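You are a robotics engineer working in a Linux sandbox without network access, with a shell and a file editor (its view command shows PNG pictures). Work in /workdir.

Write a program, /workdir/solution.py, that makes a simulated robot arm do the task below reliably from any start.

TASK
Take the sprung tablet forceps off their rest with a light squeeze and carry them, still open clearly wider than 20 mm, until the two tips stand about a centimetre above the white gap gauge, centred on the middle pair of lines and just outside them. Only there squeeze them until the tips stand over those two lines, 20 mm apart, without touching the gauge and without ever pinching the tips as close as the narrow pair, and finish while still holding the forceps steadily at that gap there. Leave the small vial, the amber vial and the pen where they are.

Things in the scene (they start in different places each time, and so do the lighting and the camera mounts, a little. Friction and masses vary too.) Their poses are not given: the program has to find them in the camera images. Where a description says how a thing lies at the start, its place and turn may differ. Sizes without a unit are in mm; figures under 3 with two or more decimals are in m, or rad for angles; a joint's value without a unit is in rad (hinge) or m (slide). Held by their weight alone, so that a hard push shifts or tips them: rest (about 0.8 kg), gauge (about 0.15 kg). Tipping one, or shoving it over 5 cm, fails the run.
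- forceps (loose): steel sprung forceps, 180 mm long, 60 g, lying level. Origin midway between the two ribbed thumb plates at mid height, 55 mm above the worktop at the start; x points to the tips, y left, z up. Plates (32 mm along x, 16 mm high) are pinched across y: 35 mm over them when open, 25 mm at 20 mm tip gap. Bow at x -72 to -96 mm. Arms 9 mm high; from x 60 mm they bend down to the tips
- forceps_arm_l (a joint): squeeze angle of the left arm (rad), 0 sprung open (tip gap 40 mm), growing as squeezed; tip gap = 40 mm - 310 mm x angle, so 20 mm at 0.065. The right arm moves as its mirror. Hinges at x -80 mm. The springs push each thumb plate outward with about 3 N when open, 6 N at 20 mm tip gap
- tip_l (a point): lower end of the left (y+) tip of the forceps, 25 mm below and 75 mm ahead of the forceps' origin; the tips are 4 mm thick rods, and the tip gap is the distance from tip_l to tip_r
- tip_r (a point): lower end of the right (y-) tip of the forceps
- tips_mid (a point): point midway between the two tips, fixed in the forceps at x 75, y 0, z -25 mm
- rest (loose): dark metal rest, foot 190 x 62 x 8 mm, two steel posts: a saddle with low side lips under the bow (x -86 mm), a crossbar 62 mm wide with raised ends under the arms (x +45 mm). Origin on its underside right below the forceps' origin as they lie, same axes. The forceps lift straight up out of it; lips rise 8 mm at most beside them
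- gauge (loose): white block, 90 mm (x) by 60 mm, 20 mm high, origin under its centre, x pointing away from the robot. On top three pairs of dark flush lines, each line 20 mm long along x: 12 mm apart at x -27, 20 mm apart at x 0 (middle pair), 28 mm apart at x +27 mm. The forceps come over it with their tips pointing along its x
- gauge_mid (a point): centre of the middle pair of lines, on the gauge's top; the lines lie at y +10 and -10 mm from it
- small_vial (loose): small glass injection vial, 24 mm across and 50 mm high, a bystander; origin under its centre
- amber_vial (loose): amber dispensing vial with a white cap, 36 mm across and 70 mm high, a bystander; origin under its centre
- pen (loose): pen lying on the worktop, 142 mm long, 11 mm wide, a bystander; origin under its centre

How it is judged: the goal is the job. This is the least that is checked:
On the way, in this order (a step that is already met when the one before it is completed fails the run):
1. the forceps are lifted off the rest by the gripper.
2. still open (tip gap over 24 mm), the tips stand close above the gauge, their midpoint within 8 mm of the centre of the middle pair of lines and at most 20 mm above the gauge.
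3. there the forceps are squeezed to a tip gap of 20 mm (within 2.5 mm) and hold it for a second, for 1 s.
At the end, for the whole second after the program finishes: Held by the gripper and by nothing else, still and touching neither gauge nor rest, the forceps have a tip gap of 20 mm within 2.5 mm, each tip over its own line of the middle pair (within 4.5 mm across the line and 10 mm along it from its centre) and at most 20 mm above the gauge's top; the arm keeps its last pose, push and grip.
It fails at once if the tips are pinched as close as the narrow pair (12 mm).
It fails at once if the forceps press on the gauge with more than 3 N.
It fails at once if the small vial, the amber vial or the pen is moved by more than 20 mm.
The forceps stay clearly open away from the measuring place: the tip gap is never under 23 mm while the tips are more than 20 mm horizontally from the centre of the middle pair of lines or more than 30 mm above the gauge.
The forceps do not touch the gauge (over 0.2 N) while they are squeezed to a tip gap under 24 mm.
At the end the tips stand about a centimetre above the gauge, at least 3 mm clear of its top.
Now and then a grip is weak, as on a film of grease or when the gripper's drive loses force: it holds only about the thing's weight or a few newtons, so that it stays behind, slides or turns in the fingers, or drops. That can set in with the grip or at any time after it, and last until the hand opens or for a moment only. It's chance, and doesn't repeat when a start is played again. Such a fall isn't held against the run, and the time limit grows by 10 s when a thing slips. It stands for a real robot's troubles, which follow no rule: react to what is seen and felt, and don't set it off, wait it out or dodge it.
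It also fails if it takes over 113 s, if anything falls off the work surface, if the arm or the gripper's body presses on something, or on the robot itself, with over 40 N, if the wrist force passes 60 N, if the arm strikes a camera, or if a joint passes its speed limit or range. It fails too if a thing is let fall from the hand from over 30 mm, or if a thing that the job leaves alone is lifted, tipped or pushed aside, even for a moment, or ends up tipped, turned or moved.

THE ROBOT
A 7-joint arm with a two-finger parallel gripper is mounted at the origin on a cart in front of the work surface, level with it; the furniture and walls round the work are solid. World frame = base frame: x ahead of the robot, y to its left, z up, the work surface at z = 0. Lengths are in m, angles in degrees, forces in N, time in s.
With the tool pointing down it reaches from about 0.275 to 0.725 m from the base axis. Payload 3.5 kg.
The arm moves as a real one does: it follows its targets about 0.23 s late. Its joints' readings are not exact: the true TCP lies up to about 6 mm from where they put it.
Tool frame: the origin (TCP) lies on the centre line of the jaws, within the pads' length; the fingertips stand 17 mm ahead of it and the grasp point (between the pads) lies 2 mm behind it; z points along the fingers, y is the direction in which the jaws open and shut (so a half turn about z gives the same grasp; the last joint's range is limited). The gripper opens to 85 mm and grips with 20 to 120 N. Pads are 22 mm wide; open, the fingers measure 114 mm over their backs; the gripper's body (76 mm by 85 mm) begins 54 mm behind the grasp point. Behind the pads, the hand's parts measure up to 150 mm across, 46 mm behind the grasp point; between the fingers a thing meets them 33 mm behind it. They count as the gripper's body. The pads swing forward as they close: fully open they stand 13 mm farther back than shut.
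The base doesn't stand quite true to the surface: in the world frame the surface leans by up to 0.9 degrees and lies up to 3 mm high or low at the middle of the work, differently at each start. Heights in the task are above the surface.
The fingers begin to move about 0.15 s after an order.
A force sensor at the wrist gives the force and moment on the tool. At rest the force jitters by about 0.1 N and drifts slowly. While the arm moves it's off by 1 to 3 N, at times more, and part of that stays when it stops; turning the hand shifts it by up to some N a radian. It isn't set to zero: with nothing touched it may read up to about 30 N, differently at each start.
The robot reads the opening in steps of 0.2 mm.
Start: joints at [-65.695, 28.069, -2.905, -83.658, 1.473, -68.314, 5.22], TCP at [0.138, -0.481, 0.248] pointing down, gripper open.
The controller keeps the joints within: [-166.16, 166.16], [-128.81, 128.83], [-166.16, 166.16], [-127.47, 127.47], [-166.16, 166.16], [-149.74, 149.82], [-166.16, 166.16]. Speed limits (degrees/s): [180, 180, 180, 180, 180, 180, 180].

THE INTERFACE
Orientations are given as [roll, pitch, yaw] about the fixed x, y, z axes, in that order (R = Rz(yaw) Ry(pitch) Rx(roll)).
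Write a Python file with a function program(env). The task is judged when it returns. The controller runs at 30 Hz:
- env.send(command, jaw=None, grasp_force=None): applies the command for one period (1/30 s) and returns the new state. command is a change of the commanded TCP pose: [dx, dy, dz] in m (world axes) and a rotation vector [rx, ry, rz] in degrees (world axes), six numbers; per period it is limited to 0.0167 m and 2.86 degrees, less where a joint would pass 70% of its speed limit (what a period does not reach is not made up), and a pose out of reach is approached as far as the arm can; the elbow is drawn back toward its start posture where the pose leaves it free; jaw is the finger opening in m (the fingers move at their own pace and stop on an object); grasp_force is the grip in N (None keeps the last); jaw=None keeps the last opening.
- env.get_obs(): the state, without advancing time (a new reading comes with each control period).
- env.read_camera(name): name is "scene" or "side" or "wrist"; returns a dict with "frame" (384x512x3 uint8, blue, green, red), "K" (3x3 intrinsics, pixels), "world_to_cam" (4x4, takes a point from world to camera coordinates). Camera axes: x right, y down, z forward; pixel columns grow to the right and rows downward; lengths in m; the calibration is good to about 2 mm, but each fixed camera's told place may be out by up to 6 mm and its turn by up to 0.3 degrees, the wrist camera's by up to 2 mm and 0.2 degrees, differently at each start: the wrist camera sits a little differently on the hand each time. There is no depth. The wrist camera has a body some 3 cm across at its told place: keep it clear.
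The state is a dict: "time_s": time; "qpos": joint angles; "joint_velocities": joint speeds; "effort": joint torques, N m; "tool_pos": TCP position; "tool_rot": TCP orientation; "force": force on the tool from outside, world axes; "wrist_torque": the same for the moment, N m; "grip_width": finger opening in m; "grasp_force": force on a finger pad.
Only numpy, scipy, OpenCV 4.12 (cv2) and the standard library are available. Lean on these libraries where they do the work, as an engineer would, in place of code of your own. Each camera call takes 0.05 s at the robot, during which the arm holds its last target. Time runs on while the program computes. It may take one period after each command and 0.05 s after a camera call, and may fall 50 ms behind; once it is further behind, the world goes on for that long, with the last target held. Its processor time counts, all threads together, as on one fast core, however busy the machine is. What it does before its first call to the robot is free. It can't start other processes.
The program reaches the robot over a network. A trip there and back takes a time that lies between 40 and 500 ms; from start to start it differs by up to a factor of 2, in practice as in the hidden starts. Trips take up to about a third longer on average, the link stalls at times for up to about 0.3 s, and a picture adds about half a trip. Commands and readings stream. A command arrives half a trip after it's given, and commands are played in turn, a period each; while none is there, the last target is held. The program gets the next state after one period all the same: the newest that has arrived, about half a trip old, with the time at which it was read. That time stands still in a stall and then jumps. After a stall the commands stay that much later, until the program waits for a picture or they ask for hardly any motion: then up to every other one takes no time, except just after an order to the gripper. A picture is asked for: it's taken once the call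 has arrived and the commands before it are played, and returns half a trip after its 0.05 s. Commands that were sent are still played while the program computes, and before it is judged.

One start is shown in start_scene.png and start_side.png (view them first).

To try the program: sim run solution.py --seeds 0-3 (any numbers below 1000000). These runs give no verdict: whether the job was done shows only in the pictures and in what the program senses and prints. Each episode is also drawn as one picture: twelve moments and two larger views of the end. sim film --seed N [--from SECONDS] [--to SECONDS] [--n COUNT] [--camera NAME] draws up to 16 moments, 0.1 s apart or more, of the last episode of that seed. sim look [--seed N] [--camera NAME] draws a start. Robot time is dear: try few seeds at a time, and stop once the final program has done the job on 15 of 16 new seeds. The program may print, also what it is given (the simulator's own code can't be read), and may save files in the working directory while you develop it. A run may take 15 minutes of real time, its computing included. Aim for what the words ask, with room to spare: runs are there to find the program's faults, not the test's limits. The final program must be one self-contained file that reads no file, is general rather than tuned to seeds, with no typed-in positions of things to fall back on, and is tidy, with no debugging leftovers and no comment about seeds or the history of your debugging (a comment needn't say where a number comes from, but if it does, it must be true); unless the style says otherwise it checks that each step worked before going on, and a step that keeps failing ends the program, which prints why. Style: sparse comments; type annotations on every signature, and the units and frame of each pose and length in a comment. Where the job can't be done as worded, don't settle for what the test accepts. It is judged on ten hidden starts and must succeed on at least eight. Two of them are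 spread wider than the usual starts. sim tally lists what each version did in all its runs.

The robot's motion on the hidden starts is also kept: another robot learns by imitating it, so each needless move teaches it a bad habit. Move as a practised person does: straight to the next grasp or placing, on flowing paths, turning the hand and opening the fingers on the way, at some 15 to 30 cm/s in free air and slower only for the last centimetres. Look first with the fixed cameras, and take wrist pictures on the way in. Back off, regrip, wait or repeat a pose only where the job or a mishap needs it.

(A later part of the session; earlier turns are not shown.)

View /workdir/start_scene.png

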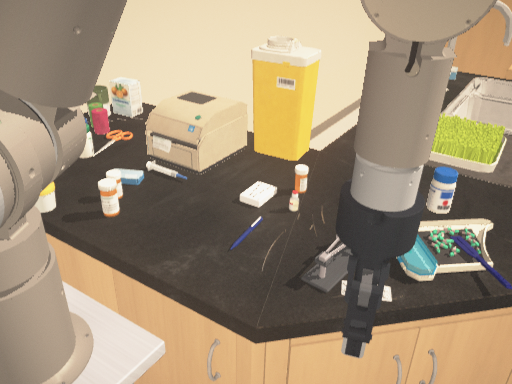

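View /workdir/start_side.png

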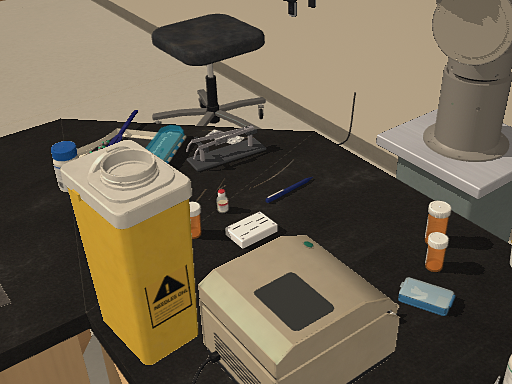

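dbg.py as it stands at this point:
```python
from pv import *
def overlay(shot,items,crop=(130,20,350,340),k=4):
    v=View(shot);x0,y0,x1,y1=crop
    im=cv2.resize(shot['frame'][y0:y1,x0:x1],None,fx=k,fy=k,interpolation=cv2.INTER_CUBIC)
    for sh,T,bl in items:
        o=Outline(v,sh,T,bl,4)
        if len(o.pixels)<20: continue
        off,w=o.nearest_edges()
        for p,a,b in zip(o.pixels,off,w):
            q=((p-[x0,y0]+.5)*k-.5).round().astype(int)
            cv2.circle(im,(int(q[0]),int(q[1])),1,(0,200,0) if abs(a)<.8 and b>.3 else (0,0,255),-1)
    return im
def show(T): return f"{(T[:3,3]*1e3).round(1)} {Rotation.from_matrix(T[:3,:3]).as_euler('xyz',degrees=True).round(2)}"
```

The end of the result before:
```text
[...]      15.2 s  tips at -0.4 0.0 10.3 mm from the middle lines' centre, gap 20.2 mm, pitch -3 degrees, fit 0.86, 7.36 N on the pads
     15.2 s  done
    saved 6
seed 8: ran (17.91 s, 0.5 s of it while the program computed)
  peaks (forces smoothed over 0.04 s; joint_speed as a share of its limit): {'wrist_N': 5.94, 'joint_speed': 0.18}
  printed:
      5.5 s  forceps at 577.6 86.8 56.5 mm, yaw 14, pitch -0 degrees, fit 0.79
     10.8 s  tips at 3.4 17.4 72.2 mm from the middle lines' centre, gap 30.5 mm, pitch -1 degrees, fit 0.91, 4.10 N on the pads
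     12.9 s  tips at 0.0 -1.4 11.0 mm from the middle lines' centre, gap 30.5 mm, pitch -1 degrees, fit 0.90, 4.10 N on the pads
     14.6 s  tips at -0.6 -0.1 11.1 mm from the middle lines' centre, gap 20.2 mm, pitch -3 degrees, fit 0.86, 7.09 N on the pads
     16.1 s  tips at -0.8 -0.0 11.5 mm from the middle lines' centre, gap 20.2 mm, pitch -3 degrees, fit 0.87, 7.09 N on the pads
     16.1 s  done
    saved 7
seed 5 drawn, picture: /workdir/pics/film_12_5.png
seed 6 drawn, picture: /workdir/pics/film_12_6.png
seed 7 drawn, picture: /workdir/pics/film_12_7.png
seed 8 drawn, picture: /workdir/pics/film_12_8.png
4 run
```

```bash
cd /workdir; cat > x_touch.py <<'E'

_sq=Job.squeeze
def sq(self):
    _sq(self);r=self.robot
    r.hold(.5);z0=r.obs['tool_pos'][2];f0=[]
    for _ in range(10): r.hold(PERIOD);f0.append(r.obs['force'][2])
    r.move([Leg(raised(r.target,-.006),.02)],blend=.2)
    for i in range(110):
        r.step(raised(r.target,-.00008),r.jaw)
        if i%4==0: print(f"{(z0-r.obs['tool_pos'][2])*1e3:.1f}:{r.obs['force'][2]-np.mean(f0):.1f}/{r.obs['grasp_force']:.2f}",end=' ')
    print()
Job.squeeze=sq
E
cat > x_turn.py <<'E'

_pick=Job.pick;N=[0]
def pk(self):
    _pick(self);r=self.robot
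    if N[0]<len(ANG):
        a=ANG[N[0]];N[0]+=1;g=r.target
        r.move([Leg(g@make_pose(pitch=a*DEG),.05,None,1.0)]);r.hold(.3);print('staged turn',-a)
Job.pick=pk
E
cat > x_drop.py <<'E'

_send=Rec.send;ST={'n':0,'up':0}
def send(s,c,jaw=None,grasp_force=None):
    if jaw<.031 and s.log[-1][2]['grasp_force']>1 or ST['up']>=DROP_AT: ST['up']+=1
    if DROP_AT<=ST['up']<DROP_AT+8: jaw=.040
    return _send(s,c,jaw,grasp_force)
Rec.send=send
E
cat dev.py x_touch.py > d1.py; (cat dev.py; echo "ANG=[25,-20]"; cat x_turn.py) > d2.py; (cat dev.py; echo "DROP_AT=42"; cat x_drop.py) > d3.py
sim run d1.py --seeds 6; sim run d2.py --seeds 1; sim run d3.py --seeds 3
```

```text
seed 6: ran (20.54 s, 0.59 s of it while the program computed)
  peaks (forces smoothed over 0.04 s; joint_speed as a share of its limit): {'wrist_N': 5.0, 'joint_speed': 0.19}
  printed:
      4.9 s  forceps at 551.9 63.5 60.4 mm, yaw -11, pitch -0 degrees, fit 0.82
      9.3 s  tips at 2.6 13.3 71.8 mm from the middle lines' centre, gap 30.8 mm, pitch -2 degrees, fit 0.89, 4.14 N on the pads
     11.2 s  tips at -0.4 -0.4 9.6 mm from the middle lines' centre, gap 30.7 mm, pitch -2 degrees, fit 0.92, 4.14 N on the pads
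     12.7 s  tips at 0.5 0.1 11.2 mm from the middle lines' centre, gap 20.3 mm, pitch -3 degrees, fit 0.89, 7.31 N on the pads
     13.9 s  tips at 0.6 0.1 11.4 mm from the middle lines' centre, gap 20.3 mm, pitch -3 degrees, fit 0.89, 7.31 N on the pads
    0.0:0.1/7.31 0.8:0.1/7.31 2.6:0.3/7.31 4.7:0.1/7.31 5.7:0.2/7.31 6.1:-0.1/7.31 6.5:0.2/7.30 6.9:0.6/7.30 7.2:0.5/7.30 7.6:0.9/7.31 8.0:0.7/7.31 8.4:0.8/7.32 8.7:0.9/7.36 9.1:0.7/7.36 9.2:0.8/7.36 9.6:0.9/7.33 9.9:0.7/7.34 10.1:0.7/7.34 10.4:0.7/7.36 10.8:0.7/7.35 11.1:0.8/7.36 11.4:0.6/7.37 11.8:0.8/7.36 12.1:0.7/7.37 12.4:0.9/7.38 12.7:0.8/7.38 13.0:0.8/7.37 13.3:0.9/7.38 
     18.9 s  done
    saved 8
seed 6 drawn, picture: /workdir/pics/film_13_6.png
1 run
seed 1: ran (49.88 s, 5.75 s of it while the program computed)
  peaks (forces smoothed over 0.04 s; joint_speed as a share of its limit): {'wrist_N': 11.03, 'joint_speed': 0.33}
  printed:
      4.7 s  forceps at 464.4 -134.9 57.3 mm, yaw 26, pitch 0 degrees, fit 0.79
    staged turn -25
     11.2 s  slip: the forceps sit at 1.9 0.5 4.5 mm, pitched -25 degrees
     21.7 s  forceps at 463.8 -135.0 57.6 mm, yaw 26, pitch 0 degrees, fit 0.83
    staged turn 20
     28.2 s  slip: the forceps sit at 1.2 0.7 1.7 mm, pitched 16 degrees
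     37.8 s  forceps at 464.3 -135.2 57.6 mm, yaw 26, pitch 0 degrees, fit 0.84
     42.7 s  tips at 3.5 -10.6 73.7 mm from the middle lines' centre, gap 30.7 mm, pitch -1 degrees, fit 0.84, 4.06 N on the pads
     44.8 s  tips at -0.5 1.2 10.3 mm from the middle lines' centre, gap 30.5 mm, pitch -1 degrees, fit 0.87, 4.06 N on the pads
     46.5 s  tips at -0.4 -0.3 10.4 mm from the middle lines' centre, gap 20.2 mm, pitch -3 degrees, fit 0.84, 7.24 N on the pads
     48.1 s  tips at -0.4 -0.1 10.6 mm from the middle lines' centre, gap 20.3 mm, pitch -3 degrees, fit 0.85, 7.24 N on the pads
     48.1 s  done
    saved 9
seed 1 drawn, picture: /workdir/pics/film_14_1.png
1 run
seed 3: ran (23.5 s, 2.06 s of it while the program computed)
  peaks (forces smoothed over 0.04 s; joint_speed as a share of its limit): {'wrist_N': 9.6, 'joint_speed': 0.22}
  printed:
      3.8 s  forceps at 458.6 -222.9 51.2 mm, yaw -7, pitch -1 degrees, fit 0.77
      7.9 s  slip: the forceps have left the fingers
     10.6 s  forceps at 494.6 -34.8 13.3 mm, yaw -5, pitch -7 degrees, fit 0.83
     12.8 s  forceps at 494.4 -35.1 14.3 mm, yaw -5, pitch -7 degrees, fit 0.83
     17.3 s  tips at 1.7 -13.5 72.3 mm from the middle lines' centre, gap 30.5 mm, pitch -2 degrees, fit 0.85, 4.07 N on the pads
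     19.2 s  tips at -0.1 1.3 11.9 mm from the middle lines' centre, gap 30.4 mm, pitch -3 degrees, fit 0.83, 4.07 N on the pads
     20.6 s  tips at -0.5 -0.2 9.5 mm from the middle lines' centre, gap 20.3 mm, pitch -3 degrees, fit 0.83, 7.21 N on the pads
     21.9 s  tips at -0.3 -0.2 9.9 mm from the middle lines' centre, gap 20.3 mm, pitch -3 degrees, fit 0.84, 7.21 N on the pads
     21.9 s  done
    saved 10
seed 3 drawn, picture: /workdir/pics/film_15_3.png
1 run
```

```bash
cd /workdir; cat > t_bias.py <<'E'
import pickle,sys
from dbg import *
np.set_printoptions(suppress=True,precision=2,linewidth=170)
for i in sys.argv[1:]:
    l,p=pickle.load(open(f'data/r{i}.pkl','rb'));W=[c for c in p if c['name']=='wrist']
    v=View(W[0]);hand=v.pose@np.linalg.inv(CAMERA_MOUNT)
    s=search_near(hand,.18,20*DEG);f=fit_shape(v,forceps_shape,s.best(s.rest(v),.055).pose,spread_of((3,2,4),(.6,.6,2),.001),blockers=[apply(hand,PALM)])
    pads=pads_shape(.052);fp=fit_shape(v,lambda _:pads,hand,spread_of((1.5,1.5,1.5),(.1,.1,.1)))
    k=[j for j,(c,jw,o) in enumerate(l) if o['grip_width']<.0303][0]+2;o=l[k][2]
    H=make_pose(o['tool_pos'],*np.radians(o['tool_rot'])[::-1])@TOOL_TO_HAND
    held=np.linalg.inv(H)@f.pose
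    print(i,'rest',show(f.pose),'fingers',(np.linalg.inv(hand)@fp.pose)[:3,3]*1e3,'\n  prior',show(held),'tip',apply(held,TIPS_MID)*1e3)
    for c in W[1:]:
        v=View(c);h=v.pose@np.linalg.inv(CAMERA_MOUNT);q=(.02-2*(c['jaw']-.0247))/.31
        g=fit_shape(v,forceps_shape,h@held,spread_of((2,1,2),(.7,1.5,.7),.006),q,[apply(h,PALM)]);hh=np.linalg.inv(h)@g.pose
        s=search_near(h@make_pose((.075,0,0)),.13,20*DEG);ga=fit_shape(v,lambda _:GAUGE,s.best(s.gauge(v),0).pose,spread_of((2,2,4),(.5,.5,3)),blockers=[apply(g.pose,a) for a in forceps_shape(g.squeeze).solids])
        print('  seen ',show(hh),'tip',apply(hh,TIPS_MID)*1e3,round(40-310*g.squeeze,1),'tcp z',round(h[2,3]*1e3,1),'gauge',show(ga.pose))
E
python t_bias.py 8 4 6 7;python -c "
import pickle,cv2,numpy as np
l,p=pickle.load(open('data/r8.pkl','rb'));W=[c for c in p if c['name']=='wrist']
cv2.imwrite('pics/o.png',np.hstack([cv2.resize(c['frame'][85:300,180:290],None,fx=5,fy=5,interpolation=2) for c in W[1:4]]))"
```

View /workdir/pics/o.png

```text
8 rest [551.9  63.5  60.3] [  0.48   0.01 -11.47] fingers [-0.65 -1.3   2.18] 
  prior [ 2.3 -1.9  1.6] [ 0.47  0.12 -0.04] tip [ 77.29  -1.72 -23.53]
  seen  [ 3.1 -1.3  1.5] [ 0.31 -1.54  0.51] tip [ 78.74  -0.49 -21.46] 30.8 tcp z 116.1 gauge [ 581.8 -138.6    3. ] [-0.02 -0.05 -7.28]
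  seen  [ 3.1 -1.3  1.7] [ 0.25 -1.36  0.51] tip [ 78.69  -0.51 -21.52] 30.7 tcp z 55.0 gauge [ 581.9 -138.9    4. ] [-0.06 -0.16 -7.28]
  seen  [ 2.5 -1.   0.9] [ 0.36 -2.08  0.43] tip [ 78.31  -0.26 -21.35] 20.3 tcp z 55.3 gauge [ 581.7 -138.8    3.4] [-0.04 -0.03 -7.33]
  seen  [ 2.5 -1.   0.9] [ 0.36 -2.01  0.44] tip [ 78.32  -0.25 -21.44] 20.3 tcp z 55.4 gauge [ 581.7 -138.8    3.3] [-0.02 -0.08 -7.33]
4 rest [ 574.7 -265.1   51.4] [ 0.15 -0.48  5.47] fingers [ 0.74 -1.14 -0.01] 
  prior [ 3.7 -0.7 -1. ] [ 0.22  0.13 -0.03] tip [ 78.59  -0.62 -26.18]
  seen  [ 3.4 -1.1 -0.9] [ 0.12 -1.24 -0.11] tip [ 78.89  -1.2  -24.28] 30.9 tcp z 116.9 gauge [525.5  37.8  -0.3] [  0.01  -0.02 -18.78]
  seen  [ 3.6 -1.2 -0.4] [ 0.03 -1.3  -0.1 ] tip [ 79.15  -1.31 -23.66] 30.6 tcp z 53.2 gauge [525.5  37.5   0.2] [ -0.02  -0.22 -18.8 ]
  seen  [ 3.2 -1.1 -0.9] [ 0.33 -1.3  -0.18] tip [ 78.77  -1.18 -24.21] 20.6 tcp z 52.5 gauge [525.5  37.6   0. ] [ -0.02  -0.19 -18.79]
  seen  [ 2.9 -1.1 -1.2] [ 0.13 -1.9  -0.19] tip [ 78.66  -1.25 -23.74] 20.5 tcp z 53.4 gauge [525.3  37.7  -0.4] [  0.08  -0.04 -18.8 ]
6 rest [ 576.4 -203.1   55.5] [  0.54  -0.46 -10.17] fingers [-0.61 -0.12  1.36] 
  prior [ 2.7 -0.4  1.1] [ 0.56  0.06 -0.05] tip [ 77.71  -0.18 -24.01]
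  seen  [ 2.9 -0.   1.6] [ 0.55 -1.98  0.35] tip [ 78.74   0.7  -20.75] 30.9 tcp z 117.6 gauge [512.4 -28.5   1.8] [ 0.04 -0.03 12.59]
  seen  [ 3.3 -0.1  2.2] [ 0.52 -1.56  0.43] tip [ 78.98   0.7  -20.71] 30.7 tcp z 52.9 gauge [512.6 -28.7   2.1] [-0.03 -0.32 12.55]
  seen  [2.6 0.2 1.3] [ 0.45 -2.34  0.3 ] tip [ 78.54   0.8  -20.6 ] 20.3 tcp z 52.3 gauge [512.7 -28.7   2.1] [-0.03 -0.29 12.54]
  seen  [2.6 0.2 1.4] [ 0.44 -2.13  0.35] tip [ 78.51   0.85 -20.81] 20.3 tcp z 52.3 gauge [512.7 -28.7   2.1] [-0.09 -0.29 12.56]
7 rest [577.6  86.8  56.4] [ 0.14 -0.33 14.23] fingers [-0.99  0.03  1.24] 
  prior [ 1.6 -0.3  0.6] [ 0.15  0.13 -0.07] tip [ 76.57  -0.36 -24.53]
  seen  [ 1.4 -0.   0.2] [-0.19 -1.09  0.46] tip [ 76.86   0.51 -23.37] 30.6 tcp z 116.3 gauge [ 493.4 -288.3    0.9] [-0.04 -0.01 -5.68]
  seen  [1.4 0.  0.3] [-0.14 -1.11  0.45] tip [ 76.91   0.53 -23.24] 30.5 tcp z 54.9 gauge [ 493.4 -287.8    0.8] [-0.15 -0.05 -5.68]
  seen  [ 0.9  0.3 -0.3] [ 0.16 -2.2   0.31] tip [ 76.77   0.82 -22.42] 20.2 tcp z 53.9 gauge [ 493.4 -287.8    0.7] [-0.13  0.01 -5.66]
  seen  [ 0.8  0.4 -0.4] [ 0.15 -2.32  0.28] tip [ 76.78   0.79 -22.37] 20.2 tcp z 53.8 gauge [ 493.4 -287.8    0.7] [-0.17  0.01 -5.67]
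```

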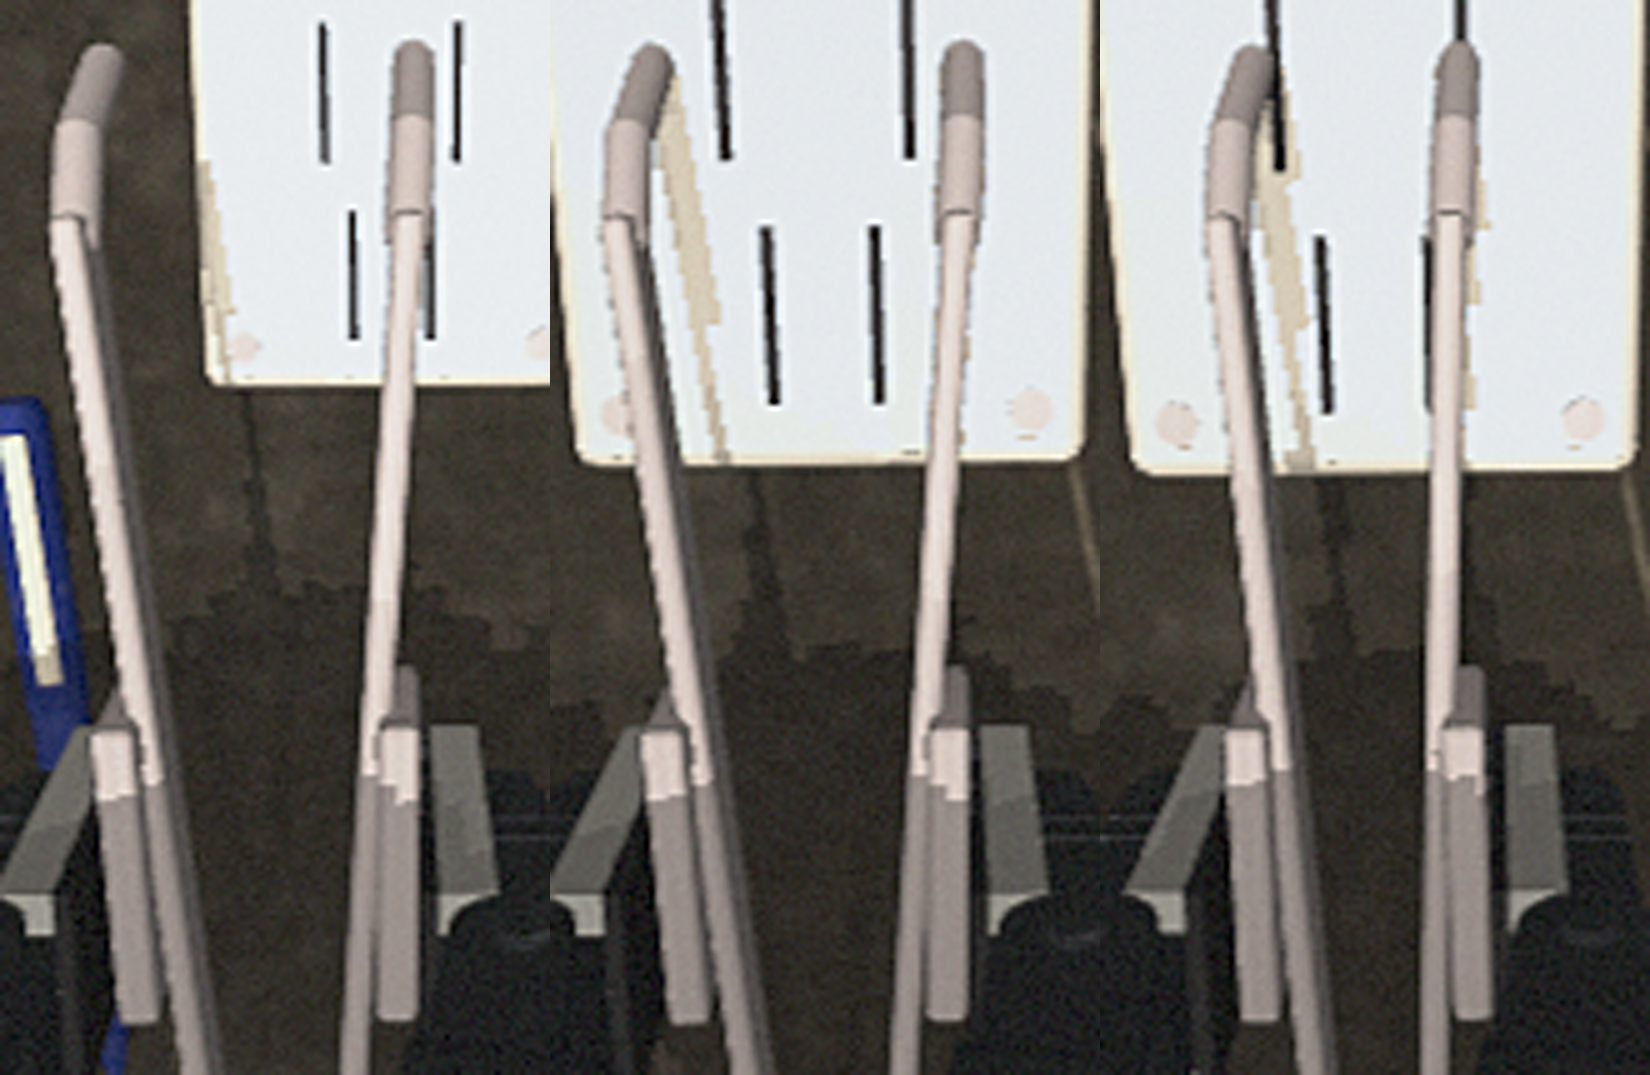

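```bash
cd /workdir; cat > t_model2.py <<'E'
import pickle,pv
from dbg import *
from scipy.optimize import least_squares
np.set_printoptions(suppress=True,precision=2,linewidth=170)
names='ay aslope at ah ax py pslope pt ph pl r0x r0y r0z r1x r1y r1z r2x r2z ra rb bx0 bx1 by bz ab pb'.split()
m0=np.array([12.5,10.26,1.32,4.5,61.4,15.42,4,2.08,8,16,60,18.6,.5,68.5,19.6,-7.3,74.7,-22.8,2.15,2.1,-96,-71,7.6,5,.7,.6])
sg=np.array([1,1,1,.2,1,1,1,1,.2,.2,1,1,1,1,1,1,.5,1,1,1,.2,1,1,1,.5,.5])*.5
def setm(m):
    ay,asl,at,ah,ax,py,ps,pt,ph,pl,a,b,c,d,e,f,g,h,ra,rb,b0,b1,by,bz,ab,pb=m
    pv.LEFT_ARM[:]=[sheared(box((-76,ax),(ay-at,ay+at),(-ah,ah),ab),asl/100),sheared(box((-pl,pl),(py-pt,py+pt),(-ph,ph),pb),ps/100),rod((a,b,c),(d,e,f),ra),rod((d,e,f),(g,20,h),rb)]
    pv.BOW=box((b0,b1),(-by,by),(-bz,bz),1.2)
setm(m0)
items=[] # view, base pose, squeeze, group, link
for gi,i in enumerate((0,1,2,3,4,5,6,7)):
    l,p=pickle.load(open(f'data/r{i}.pkl','rb'));W=[c for c in p if c['name']=='wrist']
    v=View(W[0]);hand=v.pose@np.linalg.inv(CAMERA_MOUNT)
    s=search_near(hand,.18,20*DEG);f=fit_shape(v,forceps_shape,s.best(s.rest(v),.055).pose,spread_of((3,2,4),(.6,.6,2),.0001),blockers=[apply(hand,PALM)])
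    k=[j for j,(c,jw,o) in enumerate(l) if o['grip_width']<.0303][0]+2;o=l[k][2]
    H=make_pose(o['tool_pos'],*np.radians(o['tool_rot'])[::-1])@TOOL_TO_HAND
    items.append([v,f.pose,None,[apply(hand,PALM)],None]);ri=len(items)-1
    for c in W[1:4]:
        v=View(c);h=v.pose@np.linalg.inv(CAMERA_MOUNT);q=(.02-2*(c['jaw']-.0247))/.31
        link=h@make_pose((0,0,-(fingertip_depth(c['jaw'])-fingertip_depth(.03))))@np.linalg.inv(H)
        g=fit_shape(v,forceps_shape,link@f.pose,spread_of((2,1,2),(.7,1.5,.7),.006),q,[apply(h,PALM)])
        items.append([v,g.pose,g.squeeze,[apply(h,PALM)],(ri,link)])
p1=pickle.load(open('data/p1.pkl','rb'))[1];p2=pickle.load(open('data/p2.pkl','rb'))[1]
for c in p1[1:5]+p2[:2]:
    v=View(c);f=fit_shape(v,forceps_shape,make_pose([.464,-.134,.056],26.4*DEG),spread_of((3,2,4),(.7,.7,2),.0001));items.append([v,f.pose,None,[apply(v.pose@np.linalg.inv(CAMERA_MOUNT),PALM)],None])
m=m0.copy();n=len(items);M=len(m)
for it in range(5):
    setm(m);O=[Outline(v,forceps_shape(q or 0),t,b,4) for v,t,q,b,_ in items];E=[o.nearest_edges() for o in O]
    def res(x):
        setm(m+x[:M]);r=[(m+x[:M]-m0)/sg];y=x[M:].reshape(n,7);P=[nudged(a[1],d*1e-3) for a,d in zip(items,y)]
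        for (v,t,q,b,link),o,(off,w),d,T in zip(items,O,E,y,P):
            sh=forceps_shape(0 if q is None else q+d[6]*1e-3)
            r+=[(o.shifts(v.project(apply(T,np.vstack(sh.solids))))-off)*np.sqrt(w),d/[5,5,5,10,10,10,5]]
            if link: D=np.linalg.inv(link[1]@P[link[0]])@T;r.append([D[2,3]/.0002,pitch_of(D)/(.1*DEG)])
            else: r.append([pitch_of(T)/(.2*DEG)])
        return np.concatenate(r)
    x0=np.zeros(M+7*n);r0=res(x0);J=np.array([(res(x0+.01*e)-r0)/.01 for e in np.eye(len(x0))]).T
    x=np.linalg.lstsq(J,-r0,rcond=None)[0];m=m+x[:M];y=x[M:].reshape(n,7)
    for a,d in zip(items,y):a[1]=nudged(a[1],d*1e-3);a[2]=None if a[2] is None else a[2]+d[6]*1e-3
    print(np.sqrt(np.mean(r0**2)))
print({a:round(float(b),2) for a,b in zip(names,m)})
setm(m)
for v,t,q,b,link in items:
    g=fit_shape(v,forceps_shape,t,spread_of((2,1,2),(.7,1.5,.7),.006 if link else .001),q or 0,b);D=np.linalg.inv(t)@g.pose
    print(show(t),round(40-310*(q or 0),1),'| free',round(g.support,2),round(pitch_of(D)/DEG,1),(apply(D,TIPS_MID)-TIPS_MID)*1e3,round(40-310*g.squeeze,1))
E
time OMP_NUM_THREADS=1 python t_model2.py
```

```text
0.8871285047382343
0.37809225288378834
0.3761901661061841
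0.3891850407614298
0.394911982683224
{'ay': 12.37, 'aslope': 10.54, 'at': 1.36, 'ah': 4.5, 'ax': 61.32, 'py': 14.69, 'pslope': 4.36, 'pt': 2.63, 'ph': 7.95, 'pl': 15.97, 'r0x': 59.34, 'r0y': 18.6, 'r0z': 0.51, 'r1x': 67.72, 'r1y': 19.49, 'r1z': -6.72, 'r2x': 74.55, 'r2z': -22.24, 'ra': 2.16, 'rb': 2.18, 'bx0': -95.87, 'bx1': -70.04, 'by': 7.6, 'bz': 3.99, 'ab': 0.76, 'pb': 1.05}
[ 459.2 -223.2   53.6] [ 0.29 -0.34 -6.73] 40 | free 0.75 -0.4 [-0.12 -0.05  0.2 ] 40.0
[509.9 100.6  91. ] [  0.43  -0.19 -11.3 ] 30.5 | free 0.86 -0.5 [ 0.02 -0.06  0.73] 30.4
[516.  104.5  58.7] [ -0.06   1.36 -14.05] 30.6 | free 0.84 -0.6 [ 0.13 -0.08  0.81] 30.4
[515.9 104.2  57.7] [ -0.28   2.19 -14.1 ] 20.2 | free 0.84 -0.6 [ 0.17 -0.15  0.86] 20.1
[562.6 -10.   58.5] [  0.54  -0.02 -22.85] 40 | free 0.78 0.2 [-0.09  0.05 -0.56] 40.0
[ 531.4 -135.3   90.3] [ -0.23   0.14 -14.47] 30.8 | free 0.88 -0.1 [-0.01 -0.    0.12] 30.8
[ 532.8 -137.5   59.7] [  0.07   0.98 -13.48] 30.7 | free 0.89 -0.3 [ 0.02 -0.03  0.38] 30.7
[ 532.4 -137.1   59.2] [  0.19   1.25 -13.58] 20.4 | free 0.85 -0.4 [ 0.1  -0.06  0.42] 20.4
[609.4  83.   62.5] [  0.79  -0.02 -20.8 ] 40 | free 0.85 -0.2 [-0.07  0.    0.14] 40.1
[ 426.5 -156.1   91.7] [0.71 0.04 8.33] 30.5 | free 0.86 -0.1 [-0.22  0.05 -0.06] 30.5
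[ 425.5 -165.3   61.4] [0.31 1.02 8.74] 30.5 | free 0.85 0.0 [ 0.01  0.01 -0.02] 30.4
[ 425.4 -165.9   61.1] [-0.5   1.26  8.75] 20.1 | free 0.84 0.2 [-0.03 -0.   -0.09] 20.0
[636.   89.7  58.4] [ 1.16 -0.32  2.2 ] 40 | free 0.77 -0.1 [-0.02 -0.02 -0.02] 40.1
[ 546.1 -193.8   90.7] [  0.1   -0.2  -19.73] 31.2 | free 0.85 -0.6 [ 0.15 -0.1   0.8 ] 31.0
[ 531.6 -221.4   55. ] [ -0.06   1.81 -18.27] 31.1 | free 0.86 -0.4 [ 0.08 -0.07  0.49] 31.0
[ 530.3 -221.4   54.5] [ -0.09   2.11 -18.24] 20.5 | free 0.82 -0.6 [ 0.23 -0.18  0.71] 20.4
[ 575.2 -265.1   53.2] [ 0.73 -0.26  5.46] 40 | free 0.78 -0.4 [-0.09  0.16  0.3 ] 40.2
[456.3  55.8 117.6] [  0.24   0.24 -18.35] 31.0 | free 0.87 -0.5 [-0.02 -0.07  0.59] 30.9
[453.7  62.5  54. ] [ -0.21   0.47 -18.59] 30.9 | free 0.87 -0.4 [ 0.04 -0.08  0.66] 30.8
[453.4  61.3  52.9] [  0.19   0.41 -18.71] 20.8 | free 0.85 -0.5 [ 0.12 -0.1   0.59] 20.6
[552.   63.3  61.6] [  1.35  -0.01 -11.56] 40 | free 0.81 0.3 [ 0.09  0.02 -0.33] 40.0
[ 511.5 -116.8  119. ] [ 0.01 -0.02 -6.89] 31.0 | free 0.87 -0.2 [ 0.02 -0.05  0.3 ] 30.9
[ 507.  -129.8   57.6] [ 0.01  0.08 -7.14] 30.9 | free 0.9 -0.1 [ 0.07 -0.06  0.31] 30.8
[ 507.8 -129.4   57.6] [ 0.28 -0.05 -7.16] 20.5 | free 0.87 -0.4 [ 0.13 -0.12  0.53] 20.4
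[ 576.7 -203.4   57.7] [  1.48  -0.29 -10.23] 40 | free 0.77 -0.2 [-0.2   0.01 -0.19] 40.0
[447.7 -50.  120.9] [ 0.09 -0.    9.28] 31.1 | free 0.84 -0.3 [ 0.03 -0.06  0.37] 31.0
[437.9 -44.7  56.3] [ 0.39  0.33 12.89] 31.0 | free 0.85 -0.2 [ 0.11 -0.1   0.54] 30.8
[438.8 -45.2  55.2] [ 0.32  0.18 12.76] 20.5 | free 0.82 -1.2 [ 0.29 -0.23  1.28] 20.4
[577.6  86.7  57.4] [ 0.77 -0.11 14.25] 40 | free 0.76 -0.1 [ 0.2  -0.11  0.56] 40.2
[ 424.4 -259.8  117.9] [-0.43  0.27 -8.61] 30.8 | free 0.9 -0.0 [-0.03 -0.02 -0.08] 30.8
[ 418.8 -281.7   56.5] [-0.41  0.38 -5.56] 30.8 | free 0.89 0.1 [-0.01 -0.02 -0.02] 30.8
[ 418.2 -280.2   55.1] [ 0.1   0.36 -5.62] 20.5 | free 0.85 -1.0 [ 0.18 -0.19  1.13] 20.3
[ 464.7 -135.1   59.1] [ 0.13 -0.02 26.43] 40 | free 0.79 0.2 [-0.03  0.02 -0.63] 40.2
[ 464.7 -135.2   59.2] [ 0.3   0.03 26.42] 40 | free 0.83 0.7 [ 0.02 -0.   -0.73] 40.1
[ 466.  -134.8   58.1] [ 0.77  0.22 26.12] 40 | free 0.85 0.2 [ 0.06  0.24 -0.21] 40.0
[ 464.7 -133.6   58. ] [-0.03  0.26 26.41] 40 | free 0.85 0.2 [-0.02  0.01 -0.07] 40.0
[ 464.7 -135.    59.2] [ 0.51  0.04 26.39] 40 | free 0.8 0.4 [-0.07  0.02 -0.86] 40.1
[ 464.5 -135.1   58.2] [-0.1  -0.05 26.36] 40 | free 0.83 -0.3 [ 0.   -0.01  0.14] 40.0

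real	0m9.914s
user	0m9.347s
sys	0m0.514s
```

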